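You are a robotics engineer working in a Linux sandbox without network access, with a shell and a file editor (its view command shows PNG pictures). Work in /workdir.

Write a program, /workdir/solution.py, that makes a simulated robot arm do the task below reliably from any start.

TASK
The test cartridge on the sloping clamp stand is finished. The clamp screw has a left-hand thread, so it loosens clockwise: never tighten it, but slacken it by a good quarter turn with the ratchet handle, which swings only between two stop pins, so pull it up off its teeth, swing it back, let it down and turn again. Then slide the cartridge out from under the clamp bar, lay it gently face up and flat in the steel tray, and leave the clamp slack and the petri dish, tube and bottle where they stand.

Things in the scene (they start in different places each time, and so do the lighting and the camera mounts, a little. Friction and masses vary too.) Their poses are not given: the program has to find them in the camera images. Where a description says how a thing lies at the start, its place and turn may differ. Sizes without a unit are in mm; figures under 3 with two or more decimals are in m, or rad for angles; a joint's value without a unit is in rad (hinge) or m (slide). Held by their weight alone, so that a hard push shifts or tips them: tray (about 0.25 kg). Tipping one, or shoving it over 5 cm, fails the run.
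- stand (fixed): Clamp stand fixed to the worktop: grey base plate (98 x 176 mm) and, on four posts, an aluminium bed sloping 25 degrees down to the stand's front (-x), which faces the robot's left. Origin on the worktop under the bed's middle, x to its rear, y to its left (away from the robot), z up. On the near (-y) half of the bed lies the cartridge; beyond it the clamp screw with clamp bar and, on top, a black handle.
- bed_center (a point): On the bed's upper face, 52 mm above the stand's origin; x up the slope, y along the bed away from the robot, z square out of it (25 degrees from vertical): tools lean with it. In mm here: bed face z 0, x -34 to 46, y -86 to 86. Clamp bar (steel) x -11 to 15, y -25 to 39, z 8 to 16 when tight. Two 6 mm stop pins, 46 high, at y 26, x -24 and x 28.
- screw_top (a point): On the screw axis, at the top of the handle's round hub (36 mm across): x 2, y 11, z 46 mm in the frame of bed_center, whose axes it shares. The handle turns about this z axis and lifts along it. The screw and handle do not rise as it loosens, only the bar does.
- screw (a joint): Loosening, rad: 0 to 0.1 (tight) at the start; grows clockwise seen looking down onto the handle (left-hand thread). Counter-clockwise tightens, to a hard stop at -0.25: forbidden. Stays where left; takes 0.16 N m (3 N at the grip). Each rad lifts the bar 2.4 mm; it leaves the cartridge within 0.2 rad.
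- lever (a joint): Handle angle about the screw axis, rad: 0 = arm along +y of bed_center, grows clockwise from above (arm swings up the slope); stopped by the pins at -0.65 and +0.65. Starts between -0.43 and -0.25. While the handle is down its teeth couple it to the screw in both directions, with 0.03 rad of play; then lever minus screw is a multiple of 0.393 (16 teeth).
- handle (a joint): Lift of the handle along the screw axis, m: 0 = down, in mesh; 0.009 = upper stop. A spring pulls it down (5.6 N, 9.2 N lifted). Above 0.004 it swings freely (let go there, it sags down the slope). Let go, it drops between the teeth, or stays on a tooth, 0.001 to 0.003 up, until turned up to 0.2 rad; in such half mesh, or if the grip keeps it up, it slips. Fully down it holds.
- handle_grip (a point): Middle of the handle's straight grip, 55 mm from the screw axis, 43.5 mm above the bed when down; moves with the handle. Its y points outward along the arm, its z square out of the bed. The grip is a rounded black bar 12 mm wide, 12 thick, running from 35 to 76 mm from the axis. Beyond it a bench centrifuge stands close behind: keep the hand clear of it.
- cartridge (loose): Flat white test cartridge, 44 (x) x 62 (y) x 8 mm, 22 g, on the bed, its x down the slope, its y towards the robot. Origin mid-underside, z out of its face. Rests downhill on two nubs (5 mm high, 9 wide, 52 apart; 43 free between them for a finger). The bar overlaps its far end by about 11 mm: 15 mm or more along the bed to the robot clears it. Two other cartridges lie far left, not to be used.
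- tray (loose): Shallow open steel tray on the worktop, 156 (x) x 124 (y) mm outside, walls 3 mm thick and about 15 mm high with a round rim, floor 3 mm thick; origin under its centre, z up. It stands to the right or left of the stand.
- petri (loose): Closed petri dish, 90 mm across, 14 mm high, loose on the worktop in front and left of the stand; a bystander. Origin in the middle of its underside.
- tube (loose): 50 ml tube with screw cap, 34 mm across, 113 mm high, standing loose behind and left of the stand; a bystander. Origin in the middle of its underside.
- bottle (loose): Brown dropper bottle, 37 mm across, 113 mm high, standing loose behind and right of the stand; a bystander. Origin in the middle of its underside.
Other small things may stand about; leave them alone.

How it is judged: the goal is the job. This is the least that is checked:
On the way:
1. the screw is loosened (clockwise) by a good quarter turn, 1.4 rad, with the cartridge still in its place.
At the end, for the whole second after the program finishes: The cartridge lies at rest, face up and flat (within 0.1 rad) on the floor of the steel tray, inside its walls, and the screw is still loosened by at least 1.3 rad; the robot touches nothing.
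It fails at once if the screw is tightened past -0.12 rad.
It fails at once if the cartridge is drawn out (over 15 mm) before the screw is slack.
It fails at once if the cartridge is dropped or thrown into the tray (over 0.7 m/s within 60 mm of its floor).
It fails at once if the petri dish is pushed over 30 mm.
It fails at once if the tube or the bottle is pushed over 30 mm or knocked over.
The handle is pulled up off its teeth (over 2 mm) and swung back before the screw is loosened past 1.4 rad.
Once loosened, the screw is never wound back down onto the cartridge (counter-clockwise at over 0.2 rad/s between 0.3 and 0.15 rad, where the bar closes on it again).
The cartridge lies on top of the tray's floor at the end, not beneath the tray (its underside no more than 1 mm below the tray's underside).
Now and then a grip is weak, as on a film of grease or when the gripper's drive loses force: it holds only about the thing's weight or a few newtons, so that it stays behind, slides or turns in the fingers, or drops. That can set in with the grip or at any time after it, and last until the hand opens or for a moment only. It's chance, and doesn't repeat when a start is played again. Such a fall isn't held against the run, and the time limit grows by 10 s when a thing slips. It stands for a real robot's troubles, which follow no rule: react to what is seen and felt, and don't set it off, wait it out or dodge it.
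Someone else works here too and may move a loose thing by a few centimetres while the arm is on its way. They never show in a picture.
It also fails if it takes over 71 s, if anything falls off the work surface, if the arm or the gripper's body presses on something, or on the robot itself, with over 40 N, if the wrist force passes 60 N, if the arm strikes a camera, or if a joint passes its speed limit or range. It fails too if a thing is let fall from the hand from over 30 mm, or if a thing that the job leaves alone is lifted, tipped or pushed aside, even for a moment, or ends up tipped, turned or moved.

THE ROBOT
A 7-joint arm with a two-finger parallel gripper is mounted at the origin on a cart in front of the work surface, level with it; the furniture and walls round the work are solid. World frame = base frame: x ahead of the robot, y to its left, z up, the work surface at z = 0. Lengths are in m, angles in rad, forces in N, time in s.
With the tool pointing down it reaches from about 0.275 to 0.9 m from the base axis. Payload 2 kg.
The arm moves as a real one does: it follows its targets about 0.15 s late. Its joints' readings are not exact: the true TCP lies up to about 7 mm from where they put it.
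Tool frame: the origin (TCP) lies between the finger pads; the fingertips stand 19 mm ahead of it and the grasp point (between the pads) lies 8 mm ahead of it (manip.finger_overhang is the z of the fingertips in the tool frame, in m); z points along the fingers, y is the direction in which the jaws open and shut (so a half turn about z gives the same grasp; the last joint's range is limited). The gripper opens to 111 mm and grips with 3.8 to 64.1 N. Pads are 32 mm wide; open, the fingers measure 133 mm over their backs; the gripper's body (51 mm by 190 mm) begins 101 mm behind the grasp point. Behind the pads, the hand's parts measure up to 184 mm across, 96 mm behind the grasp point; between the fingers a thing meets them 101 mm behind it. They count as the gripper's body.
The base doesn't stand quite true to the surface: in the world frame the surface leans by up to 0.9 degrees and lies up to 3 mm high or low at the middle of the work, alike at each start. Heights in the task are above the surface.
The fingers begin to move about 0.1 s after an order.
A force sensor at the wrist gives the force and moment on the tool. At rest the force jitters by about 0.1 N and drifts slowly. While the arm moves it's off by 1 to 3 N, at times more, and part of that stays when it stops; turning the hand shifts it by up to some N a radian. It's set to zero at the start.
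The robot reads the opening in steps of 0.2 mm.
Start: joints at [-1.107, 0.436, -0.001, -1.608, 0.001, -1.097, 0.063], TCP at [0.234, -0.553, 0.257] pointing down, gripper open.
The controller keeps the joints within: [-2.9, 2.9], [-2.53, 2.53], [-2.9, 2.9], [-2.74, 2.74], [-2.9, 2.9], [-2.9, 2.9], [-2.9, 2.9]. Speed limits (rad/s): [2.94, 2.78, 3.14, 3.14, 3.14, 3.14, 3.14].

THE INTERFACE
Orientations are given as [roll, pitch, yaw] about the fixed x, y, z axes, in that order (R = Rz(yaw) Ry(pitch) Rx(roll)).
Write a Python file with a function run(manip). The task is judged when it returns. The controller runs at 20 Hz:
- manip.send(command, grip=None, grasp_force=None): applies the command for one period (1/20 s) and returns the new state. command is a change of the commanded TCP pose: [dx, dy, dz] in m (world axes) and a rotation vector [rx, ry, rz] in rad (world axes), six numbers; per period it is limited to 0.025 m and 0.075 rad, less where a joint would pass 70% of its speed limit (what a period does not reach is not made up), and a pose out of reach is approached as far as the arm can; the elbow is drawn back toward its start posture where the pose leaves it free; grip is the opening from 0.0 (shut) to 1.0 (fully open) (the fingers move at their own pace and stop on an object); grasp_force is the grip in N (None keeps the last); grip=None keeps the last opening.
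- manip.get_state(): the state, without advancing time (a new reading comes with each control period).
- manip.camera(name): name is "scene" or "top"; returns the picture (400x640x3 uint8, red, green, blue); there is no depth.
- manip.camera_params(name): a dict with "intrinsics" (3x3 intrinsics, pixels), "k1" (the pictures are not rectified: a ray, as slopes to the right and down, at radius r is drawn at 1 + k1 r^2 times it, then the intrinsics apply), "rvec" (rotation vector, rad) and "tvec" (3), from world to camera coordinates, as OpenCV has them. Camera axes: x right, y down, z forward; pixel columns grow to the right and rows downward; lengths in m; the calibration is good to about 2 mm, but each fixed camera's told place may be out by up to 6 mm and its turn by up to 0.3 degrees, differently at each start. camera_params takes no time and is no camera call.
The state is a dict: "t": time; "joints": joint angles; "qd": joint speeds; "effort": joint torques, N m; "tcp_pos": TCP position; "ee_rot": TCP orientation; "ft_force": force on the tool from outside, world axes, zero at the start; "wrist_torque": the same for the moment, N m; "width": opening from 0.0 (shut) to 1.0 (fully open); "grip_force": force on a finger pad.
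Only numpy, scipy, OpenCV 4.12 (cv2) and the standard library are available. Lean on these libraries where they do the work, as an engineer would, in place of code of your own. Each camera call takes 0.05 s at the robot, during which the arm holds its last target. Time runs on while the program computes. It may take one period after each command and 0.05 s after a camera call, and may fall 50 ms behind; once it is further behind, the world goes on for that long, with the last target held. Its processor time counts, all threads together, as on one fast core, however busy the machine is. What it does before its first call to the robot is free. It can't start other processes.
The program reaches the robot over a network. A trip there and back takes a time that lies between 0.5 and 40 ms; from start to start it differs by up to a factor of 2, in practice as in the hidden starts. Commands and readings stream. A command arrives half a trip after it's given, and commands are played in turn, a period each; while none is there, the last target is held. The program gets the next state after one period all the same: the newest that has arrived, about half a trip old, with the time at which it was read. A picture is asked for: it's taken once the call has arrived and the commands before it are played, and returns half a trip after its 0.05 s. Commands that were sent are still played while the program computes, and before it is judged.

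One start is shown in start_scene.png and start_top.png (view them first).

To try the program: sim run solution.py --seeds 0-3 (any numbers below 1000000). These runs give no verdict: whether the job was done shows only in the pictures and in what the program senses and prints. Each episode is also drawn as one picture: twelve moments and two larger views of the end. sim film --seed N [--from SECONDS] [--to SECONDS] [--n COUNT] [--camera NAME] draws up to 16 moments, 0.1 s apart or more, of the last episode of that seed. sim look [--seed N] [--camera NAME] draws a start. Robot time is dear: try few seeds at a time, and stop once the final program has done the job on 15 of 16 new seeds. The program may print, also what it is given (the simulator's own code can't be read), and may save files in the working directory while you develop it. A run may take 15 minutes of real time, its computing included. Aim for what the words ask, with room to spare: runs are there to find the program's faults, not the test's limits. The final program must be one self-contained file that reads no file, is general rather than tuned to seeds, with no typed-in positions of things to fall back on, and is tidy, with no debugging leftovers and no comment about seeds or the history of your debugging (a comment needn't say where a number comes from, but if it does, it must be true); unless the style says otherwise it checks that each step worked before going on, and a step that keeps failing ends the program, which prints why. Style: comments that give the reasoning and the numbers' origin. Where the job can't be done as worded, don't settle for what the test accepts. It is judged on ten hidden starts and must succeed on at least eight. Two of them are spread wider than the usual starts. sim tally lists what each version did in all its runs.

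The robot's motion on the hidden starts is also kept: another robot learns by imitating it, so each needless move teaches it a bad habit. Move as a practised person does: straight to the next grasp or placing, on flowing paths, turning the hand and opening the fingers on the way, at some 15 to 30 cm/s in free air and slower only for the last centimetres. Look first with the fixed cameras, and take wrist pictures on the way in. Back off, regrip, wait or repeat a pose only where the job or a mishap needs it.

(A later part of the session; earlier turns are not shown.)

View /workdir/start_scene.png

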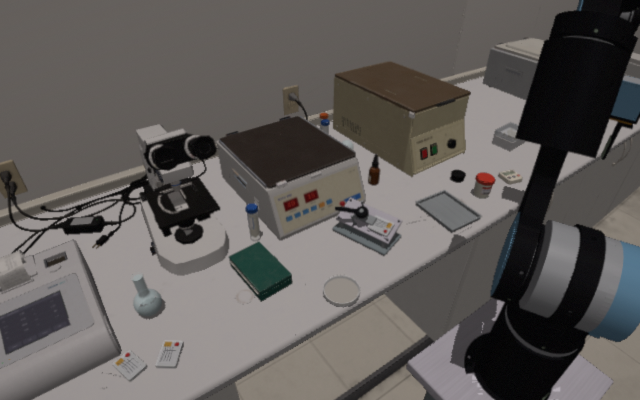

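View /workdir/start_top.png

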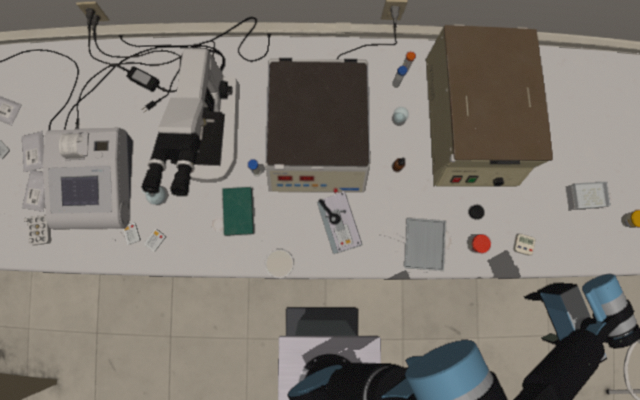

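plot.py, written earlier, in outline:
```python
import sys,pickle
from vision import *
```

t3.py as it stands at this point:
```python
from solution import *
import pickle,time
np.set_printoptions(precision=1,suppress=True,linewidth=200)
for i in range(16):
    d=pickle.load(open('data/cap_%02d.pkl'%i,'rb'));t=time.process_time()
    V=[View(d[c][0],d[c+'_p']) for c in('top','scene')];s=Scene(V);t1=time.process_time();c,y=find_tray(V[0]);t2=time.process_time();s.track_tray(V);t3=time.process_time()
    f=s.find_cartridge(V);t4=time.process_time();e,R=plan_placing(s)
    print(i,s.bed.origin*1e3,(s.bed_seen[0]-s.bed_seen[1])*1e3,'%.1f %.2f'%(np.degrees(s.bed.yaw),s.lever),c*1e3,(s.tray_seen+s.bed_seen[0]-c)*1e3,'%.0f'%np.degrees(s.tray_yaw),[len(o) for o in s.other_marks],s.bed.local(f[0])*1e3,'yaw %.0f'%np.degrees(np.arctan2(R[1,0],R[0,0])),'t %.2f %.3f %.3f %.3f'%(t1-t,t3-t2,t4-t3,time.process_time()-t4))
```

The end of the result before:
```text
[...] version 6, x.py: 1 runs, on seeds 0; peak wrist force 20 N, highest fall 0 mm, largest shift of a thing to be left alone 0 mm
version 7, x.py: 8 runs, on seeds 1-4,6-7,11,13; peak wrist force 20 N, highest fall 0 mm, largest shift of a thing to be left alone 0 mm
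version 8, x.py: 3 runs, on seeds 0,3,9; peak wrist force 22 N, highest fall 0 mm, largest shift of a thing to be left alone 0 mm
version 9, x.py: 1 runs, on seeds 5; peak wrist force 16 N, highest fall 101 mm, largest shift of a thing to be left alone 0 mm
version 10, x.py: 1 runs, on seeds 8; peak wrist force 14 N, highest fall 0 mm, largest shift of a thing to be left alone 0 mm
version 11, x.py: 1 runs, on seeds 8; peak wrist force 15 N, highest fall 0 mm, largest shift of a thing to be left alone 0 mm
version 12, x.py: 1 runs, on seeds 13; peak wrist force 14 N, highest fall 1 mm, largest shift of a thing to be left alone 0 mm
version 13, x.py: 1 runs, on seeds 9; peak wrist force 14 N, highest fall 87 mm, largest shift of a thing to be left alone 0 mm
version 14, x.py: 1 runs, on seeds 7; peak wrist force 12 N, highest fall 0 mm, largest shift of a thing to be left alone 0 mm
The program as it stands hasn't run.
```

```bash
cd /workdir && cat -n solution.py | sed -n 895,1100p
```

```bash
cd /workdir && cat > an.py <<'E'
import sys,pickle
from plot import *
for n in map(int,sys.argv[1:]):
    log,pics,N=pickle.load(open('data/run_%03d.pkl'%n,'rb'))
    if 'hist' not in N: continue
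    bed=Bed(N['o'],N['yaw']);t=np.array([s['t'] for s in log])
    R=Rotation.from_euler('xyz',[s['ee_rot'] for s in log]).as_matrix();j=R[:,:,1]@bed.R;a=np.arctan2(-j[:,1],j[:,0])
    F=np.array([s['ft_force'] for s in log]);T=np.array([s['wrist_torque'] for s in log]);g=np.array([s['grip_force'] for s in log])
    idx=np.where(g>30)[0]; i0,i1=idx[0],idx[-1]
    pre=np.where(g[:i0]<0.05)[0][-1]
    F0=F[pre-8:pre-2].mean(0);T0=T[pre-8:pre-2].mean(0)
    rad=np.array([bed.radial(x) for x in a]);tan=np.array([bed.tangent(x) for x in a])
    line=.058*rad-.222*R[:,:,2];L=np.linalg.norm(line,axis=1)[:,None];u=line/L
    M=((T-T0)*u).sum(1);ax=(F-F0)@bed.normal
    lt=(u*tan).sum(1)
    s=slice(i0,i1)
    print(n,np.degrees(N['yaw']).round(),'line.tan',lt[s].mean().round(3),'line.rad',(u*rad).sum(1)[s].mean().round(3))
    if len(sys.argv)==2:
        plot(t[s],[('angle',a[s]),('M, M+comp, M-comp',[M[s],(M+ax*.058*lt)[s],(M-ax*.058*lt)[s]]),('F',[((F-F0)*rad).sum(1)[s],((F-F0)*tan).sum(1)[s],ax[s]]),('Trad Ttan Tn',[((T-T0)*rad).sum(1)[s],((T-T0)*tan).sum(1)[s],((T-T0)@bed.normal)[s]])],H=280)
E
python3 an.py 20
```

View /workdir/z.png

```text
   895	def pick_from_bed(arm, scene, via, middle, axes, doubt):
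   896	    """Grip the cartridge on the bed. Returns the waypoints that draw it clear of the bar."""
   897	    bed = scene.bed
   898	    # A little uphill, so that closing lifts it off the nubs instead of crushing it against them.
   899	    x, y, _ = bed.local(middle + axes @ [1 * MM, CORNER_ON_CARTRIDGE, 0])
   900	    if x < 8 * MM:
   901	        y = max(y, -61 * MM)                  # the near nub begins at y -66.5
   902	    height = close_on_cartridge(arm, via, bed.world([x, y, 0]), axes[:, 1], bed.normal, doubt)
   903	    if abs(height) < doubt + 3 * MM:
   904	        scene.bed = Bed(bed.origin + height * bed.normal, bed.yaw)
   905	    # 15 mm clears the bar, which now stands over 3 mm above it; by 20 mm the finger must be
   906	    # over the 5 mm nub. One that has already come part of the way has less to go.
   907	    to_go = max(3 * MM, 17 * MM - (CLAMPED[1] - bed.local(middle)[1]))
   908	    return [arm.goal + bed.R @ [1.5 * MM, -to_go, 2 * MM],
   909	            arm.goal + bed.R @ [2 * MM, -to_go - 6 * MM, 8 * MM]]
   910	
   911	
   912	def pick_up_again(arm, scene, middle, axes, by_ends):
   913	    """Grip a cartridge that has slipped, by its sides or else by its ends.
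   914	    Returns the waypoints that take it off its place."""
   915	    via = [level(arm.goal, max(arm.goal[2], middle[2] + 0.08) + 5 * MM)]
   916	    if np.linalg.norm((middle - arm.goal)[:2]) > 0.06:
   917	        via = [level(arm.goal, max(arm.goal[2], CARRY_HEIGHT) + 5 * MM), level(middle, CARRY_HEIGHT)]
   918	    # Either end of it may face the robot; the hand leans over that one.
   919	    if axes[:, 1] @ middle < 0:
   920	        axes = axes * [-1, -1, 1]
   921	    if axes[2, 2] < 0.99:
   922	        return pick_from_bed(arm, scene, via, middle, axes, 5 * MM)
   923	    # It may lie on the worktop, in the tray or on something flat.
   924	    ahead, span = axes[:, 1], CARTRIDGE[0]
   925	    if by_ends:
   926	        ahead, span = axes[:, 0] * np.sign(axes[:, 0] @ middle), CARTRIDGE[1]
   927	    corner = middle + CORNER_ON_CARTRIDGE * ahead + 6 * MM * UP
   928	    close_on_cartridge(arm, via, corner, ahead, UP, 12 * MM, span)
   929	    return [arm.goal + 8 * MM * UP]
   930	
   931	
   932	def plan_placing(scene):
   933	    """The place in the tray and the hand's pose there: (grasp point at touch-down, R)."""
   934	    square = wrap(scene.tray_yaw, np.pi / 2)
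   935	    # The instruments line the back of the bench, so the farther back the tray stands, the nearer
   936	    # to its front wall the cartridge goes; 20 mm of room remain.
   937	    depth = TRAY_SIZE[0 if abs(wrap(scene.tray_yaw - square, np.pi)) < 0.1 else 1]
   938	    short = np.clip(scene.tray[0] - 0.48, 0, depth / 2 - TRAY_WALL - CARTRIDGE[1] / 2 - 20 * MM)
   939	    place = scene.tray - short * turn(UP, square)[:, 0]
   940	
   941	    def merit(yaw):
   942	        # The hand's body comes lower than the top of the bottle or the tube.
   943	        R = hand_pose(turn(UP, yaw)[:, 0], UP)
   944	        body = body_underside(place - R @ LOW_CORNER, R)
   945	        near = np.maximum(30 * MM - scene.obstacles.clearance(body), 0)
   946	        return -near.max() - 3 * near.mean() - 8 * MM * abs(yaw - square) - 4 * MM * abs(yaw)
   947	
   948	    ahead = turn(UP, max(square + np.radians(np.arange(-45, 46, 9)), key=merit))[:, 0]
   949	    R = hand_pose(ahead, UP)
   950	    return place + CORNER_ON_CARTRIDGE * ahead + CORNER_GAP * UP - R @ LOW_CORNER, R
   951	
   952	
   953	def carry(arm, scene, way_out):
   954	    """Take the cartridge off its place and to a point above the tray."""
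   955	    def trouble():
   956	        return not holds_cartridge(arm) or arm.bumped()
   957	
   958	    start = arm.pos
   959	    end, R = plan_placing(scene)
   960	    # Coming in along the leaning fingers keeps the wrist in front of the microscope.
   961	    high = end - R[:, 2] * CARRY_HEIGHT / np.cos(LEAN)
   962	    if (arm.glide(way_out, speed=0.045, last=0.045, stop=trouble)
   963	            and arm.glide([level(arm.goal, high[2]), high, high + 0.05 * R[:, 2]], R, speed=0.24,
   964	                          first=0.045, last=0.05, turning=(0.05, 0.95), stop=trouble)):
   965	        return
   966	    arm.halt()
   967	    arm.hold(3)
   968	    if not holds_cartridge(arm):
   969	        raise Slip("the cartridge slipped out")
   970	    if arm.pos[2] < start[2] + 20 * MM:
   971	        raise Slip("the cartridge caught on something")      # low enough to be let go
   972	    raise Failure("the arm struck something while carrying the cartridge")
   973	
   974	
   975	def set_down(arm, scene):
   976	    """Lower the cartridge onto the tray's floor, wherever that is by now, and let go."""
   977	    for last_try in (False, True):
   978	        scene.track_tray(arm.look())
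   979	        end, R = plan_placing(scene)
   980	        free = arm.force(4)
   981	
   982	        def blocked():
   983	            return not holds_cartridge(arm) or (arm.force(1) - free) @ UP > 12
   984	
   985	        # A light touch counts only at the floor's height. Higher up it is the edge of a cartridge
   986	        # that has turned in the fingers, and going on down lays that flat.
   987	        def landed():
   988	            return blocked() or arm.touched(UP) and arm.pos[2] < end[2] + 2 * MM
   989	
   990	        arm.glide([end + 0.045 * UP - 0.01 * R[:, 2], end + 2 * MM * UP], R, speed=0.15, first=0.05,
   991	                  last=arm.TOUCH_SPEED, turning=(0.0, 0.7), stop=blocked)
   992	        if not arm.sink(UP, 18 * MM, landed):
   993	            raise Failure("the tray's floor was not felt")
   994	        arm.ease_off(UP, 0.6 * MM)
   995	        if not holds_cartridge(arm):
   996	            raise Slip("the cartridge slipped out")
   997	        # Stopped well above the floor, it may be on the rim of a tray that has just been moved.
   998	        short = arm.pos[2] - end[2]
   999	        if short < 6 * MM or last_try and short < 28 * MM:
  1000	            arm.hold(2)
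  1001	            arm.hold(4, arm.width + 10 * MM)
  1002	            return
  1003	        arm.glide([arm.goal - 0.07 * R[:, 2]])
  1004	    raise Failure("something keeps the cartridge off the tray's floor")
  1005	
  1006	
  1007	def withdraw(arm):
  1008	    """Lift the open fingers clear of everything on the bench."""
  1009	    rise = CARRY_HEIGHT - 10 * MM - arm.corner[2]
  1010	    if rise > 30 * MM:
  1011	        # First square to the surface, so that the fingers do not brush along the cartridge.
  1012	        clear = arm.goal + 25 * MM * arm.goal_R @ [np.sin(LEAN), 0, -np.cos(LEAN)]
  1013	        arm.glide([clear, clear - (rise - 20 * MM) * arm.goal_R[:, 2]])
  1014	
  1015	
  1016	def look_for_cartridge(arm, scene):
  1017	    """Find the cartridge, moving the hand out of the cameras' way only if it hides it."""
  1018	    up = level(arm.goal, max(arm.goal[2], CARRY_HEIGHT) + 0.01)
  1019	    back = up - 0.08 * unit(level(up, 0)) + 0.04 * UP
  1020	    aside = turn(UP, -0.5) @ back + 0.04 * UP                   # both cameras are to the left
  1021	    for way in ([], [up, back], [aside]):
  1022	        if way:
  1023	            arm.glide(way)
  1024	        arm.hold(2)
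  1025	        views = arm.look()
  1026	        found = scene.find_cartridge(views)
  1027	        if found is not None:
  1028	            scene.track_tray(views)
  1029	            return found
  1030	    raise Failure("the cartridge is nowhere to be seen face up")
  1031	
  1032	
  1033	def do_job(arm):
  1034	    scene = Scene(arm.look())
  1035	    bed = scene.bed
  1036	    ratchet = Ratchet(arm, bed, scene.lever)
  1037	    axis = ratchet.loosen()
  1038	    print(f"screw loosened to about {ratchet.screw():.2f} rad")
  1039	    # The stand is where the screw axis, as felt, crosses the bed's known height.
  1040	    on_axis = bed.world([*(axis - SCREW), 0])
  1041	    sunk = (over_worktop(on_axis, BED_HEIGHT) - on_axis)[2] / bed.normal[2]
  1042	    bed = scene.bed = Bed(on_axis + sunk * bed.normal, bed.yaw)
  1043	    arm.hold(3, BAR_WIDTH + 20 * MM)
  1044	
  1045	    found = None
  1046	    for attempt in range(4):
  1047	        try:
  1048	            if found is None:
  1049	                # The fingertips rise over the hub and the pins, 46 mm high, on the way.
  1050	                way_out = pick_from_bed(arm, scene, [arm.goal + 36 * MM * bed.normal],
  1051	                                        bed.world(CLAMPED), bed.R, 4 * MM)
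  1052	            else:
  1053	                # If one regrasp has failed, a wall probably kept a finger from its side.
  1054	                way_out = pick_up_again(arm, scene, *found, by_ends=attempt == 2)
  1055	            scene.track_tray(arm.look())
  1056	            carry(arm, scene, way_out)
  1057	            set_down(arm, scene)
  1058	        except Slip as slip:
  1059	            print(f"{slip}: looking for it")
  1060	            arm.hold(4, max(arm.width, CARTRIDGE[0]) + 14 * MM)
  1061	        withdraw(arm)
  1062	        found = look_for_cartridge(arm, scene)
  1063	        if scene.in_tray(*found):
  1064	            return
  1065	    raise Failure("the cartridge is still not in the tray after four tries")
  1066	
  1067	
  1068	def run(manip):
  1069	    try:
  1070	        do_job(Arm(manip))
  1071	        print("done: the clamp is slack and the cartridge lies in the tray")
  1072	    except Failure as failure:
  1073	        print(f"stopped: {failure}")
```

```text
20 -24.0 line.tan 0.307 line.rad 0.0
```

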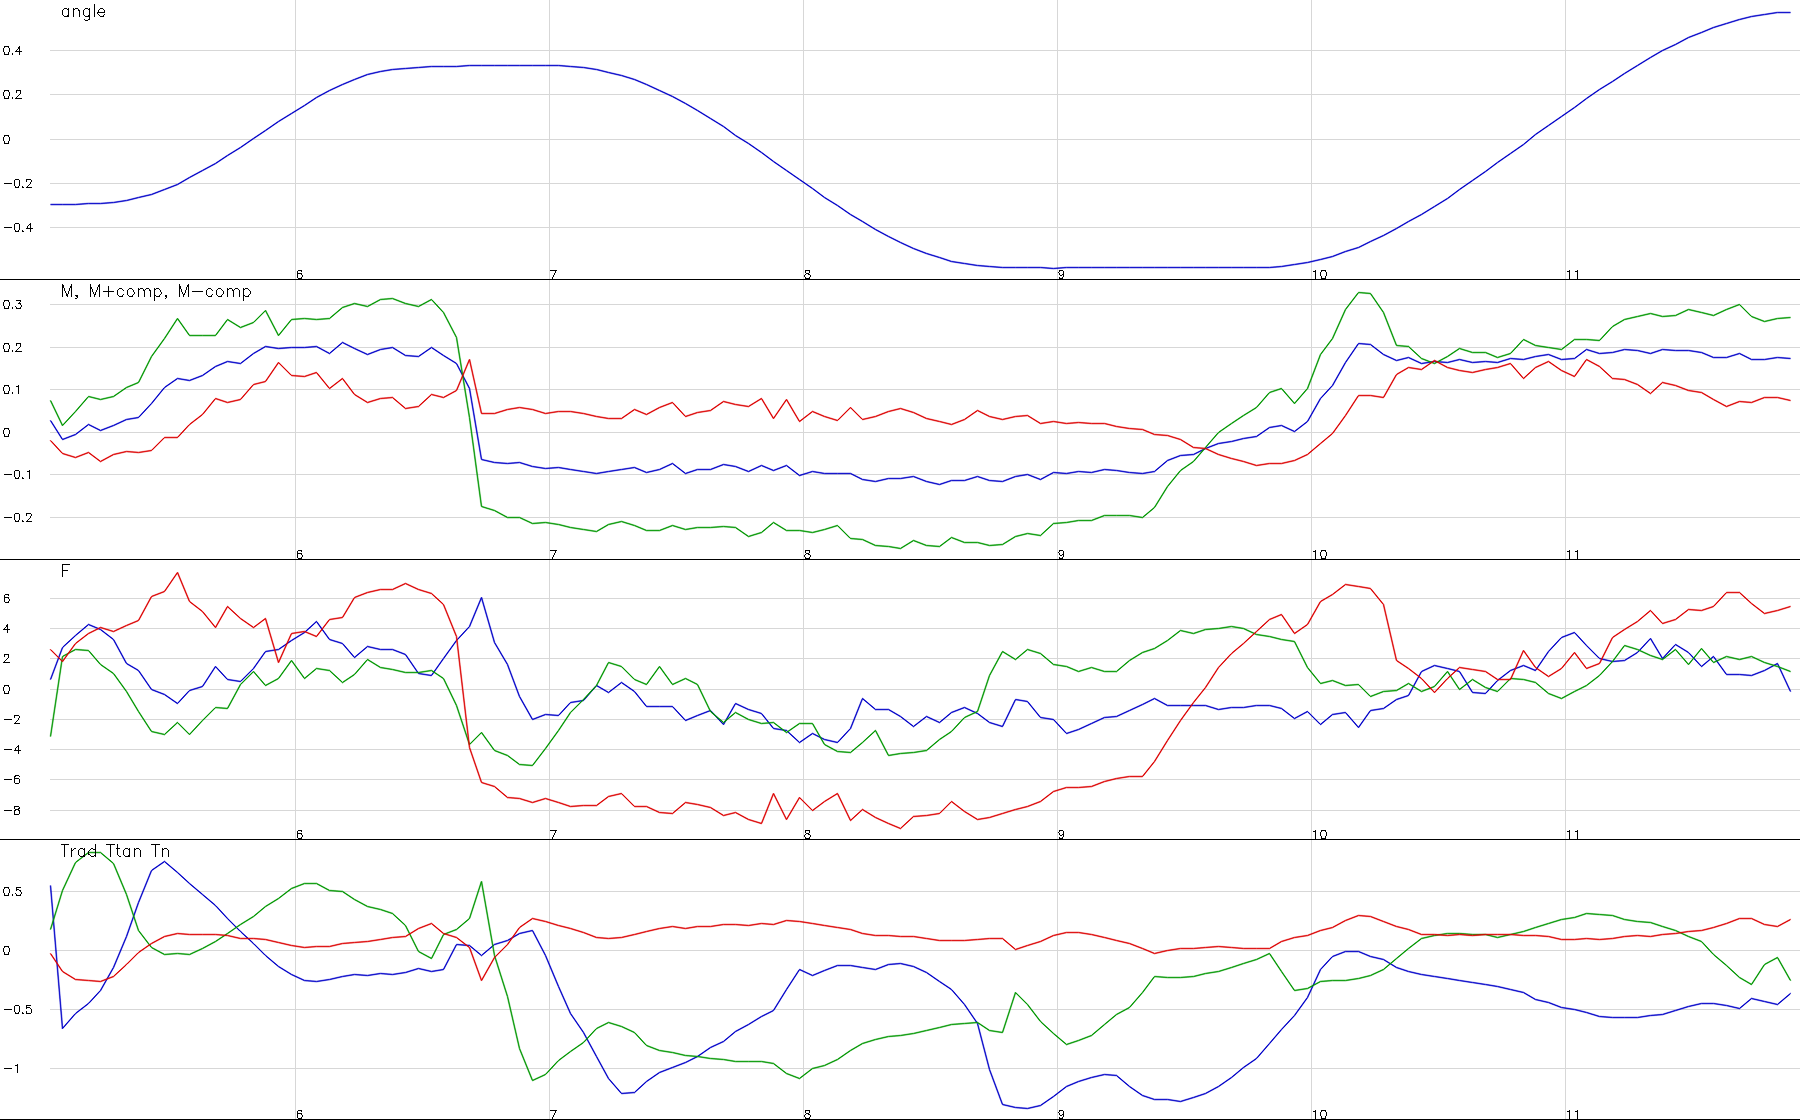

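```bash
cd /workdir && cat mock.py | head -90; cat st.py | head -60; python3 t3.py 2>&1 | tail -20
```

```text
import solution as S,sys,types
from solution import *
from ctl import jac,q0,sg
from clear import clearance
Wt=np.array([0,1,1,1,1,1,0])*.035
class M:
    def __init__(s): s.q=q0.copy();s.p,s.R,_=jac(s.q);s.Q=[];s.k=0
    def get_state(s): return dict(qd=(s.Q[-3][:7]-s.Q[-4][:7])*20 if len(s.Q)>4 else np.zeros(7),ee_rot=Rotation.from_matrix(s.R).as_euler('xyz'),tcp_pos=s.p.copy(),width=44/111,grip_force=15,ft_force=np.zeros(3),wrist_torque=np.zeros(3))
    def send(s,c,grip=None,grasp_force=None):
        s.p=s.p+c[:3];s.R=turn(c[3:],1)@s.R
        for it in range(2):
            P,Rc,J=jac(s.q);Ji=np.linalg.pinv(J)
            s.q=s.q+Ji@np.r_[s.p-P,rotation_between(Rc,s.R)]+(it==0)*(np.eye(7)-Ji@J)@(Wt*(q0-s.q))
        s.Q.append(np.r_[s.q,s.k]);return s.get_state()
def camd(q):
    R=np.eye(3);c=[]
    for i in range(3): R=R@turn(np.eye(3)[2 if i%2==0 else 1],sg[i]*q[i]);c.append(R)
    d=np.array([-.095,.545,.745])-(.3076*UP+.09*c[0][:,1]+.5282*c[2][:,2]);a=d@c[2][:,1]
    return np.hypot(max(a-.09,0),max(np.sqrt(d@d-a*a)-.06,0))
def flow(x,y,yaw,trays,lean=None,turning=(0,.85)):
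    import copy
    m=M();arm=Arm(m);bed=Bed([x,y,.049],np.radians(yaw));r=Ratchet(arm,bed,-.34)
    if lean is not None: r.lean=np.radians(lean)
    p,R=r.pose();ab=p-.09*R[:,2];mid=(arm.goal+ab)/2;arm.glide([mid+.1*unit(level(mid,0)),ab,p],R,turning=(0,.5));arm.hold(22);m.k=1
    for tg,h in((.33,11),(-.58,18),(.58,5)):
        for r.lever in r.sweep(tg): arm.step(*r.pose())
        arm.hold(h)
    m.k=2;arm.sink=lambda *a:arm.hold(12) or True
    sc=types.SimpleNamespace(bed=bed,track_tray=lambda v:0,obstacles=types.SimpleNamespace(clearance=lambda b:np.ones(3)),tray_yaw=0.)
    w=pick_from_bed(arm,sc,[arm.goal+.036*bed.normal],bed.world(CLAMPED),bed.R,.002);del arm.sink
    n=len(m.Q);out=[np.array(m.Q)]
    for t in trays:
        a=copy.deepcopy(arm);a.manip.k=3;a.look=lambda:0;sc.tray=np.r_[t,0];carry(a,sc,w);e,R=plan_placing(sc);a.hold(4);a.glide([e+.045*UP,e],speed=.15);a.hold(20);out.append(np.array(a.manip.Q[n:]))
    return out
def rep(Q):
    C=np.array([[*clearance(q[:7]),camd(q)] for q in Q[::3]]).min(0)*1e3
    return 'q4 %.2f q5 %5.2f qd %.1f eye %3.0f cf %3.0f cam %3.0f'%(Q[:,3].min(),Q[:,4].min(),abs(np.diff(Q[:,:7],axis=0)).max()*20,*C)

def job(g):
    o=flow(*g,[(.41,.46),(.545,.38),(.42,-.25)]);return '%s '%(g,)+' | '.join(rep(Q) for Q in o)
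if __name__=='__main__':
    import itertools,multiprocessing as mp
    for l in mp.Pool(4).map(job,list(itertools.product((.46,.52),(-.1,0,.085),(-35,-20,-10,0)))): print(l)
import pickle,sys
from fk import *
np.set_printoptions(precision=1,suppress=True,linewidth=200)
for r in map(int,sys.argv[1:]):
    log,pics,N=pickle.load(open('data/run_%03d.pkl'%r,'rb'))
    from clear import clearance
    cam=View(pics[1][2],pics[1][3]).eye;d=[];C=[]
    for s in log[::2]:
        q=s['joints'];R=np.eye(3);c=[]
        for i in range(3): R=R@turn(Z if i%2==0 else Y,sg[i]*q[i]);c.append(R)
        E=.3076*Z+.09*c[0][:,1]+.5282*c[2][:,2];d.append(min(np.linalg.norm(E+k*c[2][:,1]-cam) for k in(0,.12)));C.append(clearance(q))
    qd=np.array([abs(s['qd']).max() for s in log])
    print(r,'cam %.2f'%min(d),'eye,cf',np.min(C,0)*1e3,'qd %.1f at %.1f'%(qd.max(),log[qd.argmax()]['t']),log[qd.argmax()]['joints'])
0 [506.8 -42.3  48.6] [9.  2.9 0. ] 7.9 -0.29 [ 494.4 -265.4    6.3] [0. 0. 0.] 0 [1, 1] [  2.  -44.5   0. ] yaw 0 t 0.19 0.009 0.017 0.001
1 [502.7  53.6  49.6] [-5.6  4.8  0.1] 22.8 -0.35 [535.9 400.4  13.2] [-0.3  3.   0. ] 6 [1, 1] [  2.3 -45.4   0. ] yaw 6 t 0.17 0.009 0.015 0.001
2 [475.9 -20.8  48.8] [ 9.6 -6.9 -0.1] 5.1 -0.35 [ 530.6 -237.1    6.5] [0. 9. 0.] 0 [1, 1] [  2.3 -44.8  -0. ] yaw 0 t 0.14 0.008 0.011 0.001
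3 [478.4  21.6  49.3] [-4.6 -4.2 -0. ] 37.8 -0.37 [465.9 386.7  13. ] [-3.   0.3  0. ] -6 [1, 1] [  1.5 -45.3  -0. ] yaw -6 t 0.17 0.008 0.014 0.001
4 [512.8  -3.9  49. ] [-8.1  3.6  0. ] 0.4 -0.36 [ 602.5 -224.9    6.7] [0. 0. 0.] 6 [1, 1] [  1.4 -44.9   0. ] yaw 6 t 0.14 0.009 0.013 0.001
5 [514.5  31.3  49.4] [-8.3  1.   0. ] 5.9 -0.34 [ 454.8 -240.5    6.5] [0. 0. 0.] 6 [1, 1] [  1.3 -45.3   0. ] yaw 6 t 0.17 0.009 0.015 0.001
6 [518.8 -12.5  48.9] [-8.4 -0.7 -0. ] 23.7 -0.31 [511.7 429.   13.5] [-0.4  3.   0. ] 7 [1, 1] [  2.1 -43.7  -0. ] yaw 7 t 0.14 0.009 0.011 0.001
7 [481.3 -40.1  48.6] [ 7.9 -1.3 -0. ] -24.4 -0.34 [ 496.5 -285.4    6. ] [0. 0. 0.] -6 [1, 1] [  2.3 -44.3  -0. ] yaw -6 t 0.16 0.009 0.017 0.001
8 [488.7  37.   49.4] [-10.1   2.9   0. ] 7.5 -0.32 [496.7 335.3  12.5] [0. 0. 0.] -6 [1, 1] [  1.5 -43.9  -0. ] yaw -6 t 0.16 0.011 0.013 0.001
9 [516.  -28.4  48.8] [8.8 0.3 0. ] 18.4 -0.32 [478.  319.9  12.3] [0. 0. 0.] 0 [1, 1] [  2.4 -44.1  -0. ] yaw 0 t 0.18 0.009 0.017 0.001
10 [516.1 -39.5  48.6] [-2.7  2.7  0. ] 2.2 -0.39 [468.8 313.2  12.3] [-3.3  2.7  0. ] 6 [1, 1] [  1.4 -46.    0. ] yaw 6 t 0.15 0.010 0.013 0.001
11 [473.4 -91.4  48.1] [-5.2  0.9  0. ] -2.6 -0.33 [429.9 399.7  13.2] [ 3.  -0.3  0. ] -5 [1, 1] [  1.7 -43.8  -0. ] yaw -5 t 0.18 0.009 0.016 0.001
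12 [482.6  -1.8  49. ] [-2.1  8.1  0.1] 16.5 -0.33 [429.9 319.9  12.3] [-2.9  0.6  0. ] -12 [1, 1] [  1.3 -45.6  -0. ] yaw -12 t 0.15 0.009 0.012 0.001
13 [515.6  36.9  49.4] [3.3 5.2 0.1] 5.2 -0.33 [ 489.9 -232.     6.6] [ 0. -0.  0.] -6 [1, 3] [  1.9 -43.8  -0. ] yaw -6 t 0.17 0.010 0.017 0.001
14 [512.2 -16.9  48.9] [-3.9  2.4  0. ] 20.9 -0.32 [466.5 373.1  12.9] [-3.9  8.6  0. ] 6 [1, 1] [  1.8 -44.7   0. ] yaw 6 t 0.15 0.009 0.012 0.001
15 [505.6  33.4  49.4] [4.8 5.  0.1] -0.5 -0.38 [ 499.7 -320.7    5.7] [0. 0. 0.] 6 [1, 1] [  1.6 -46.4  -0. ] yaw 6 t 0.17 0.012 0.018 0.001
```

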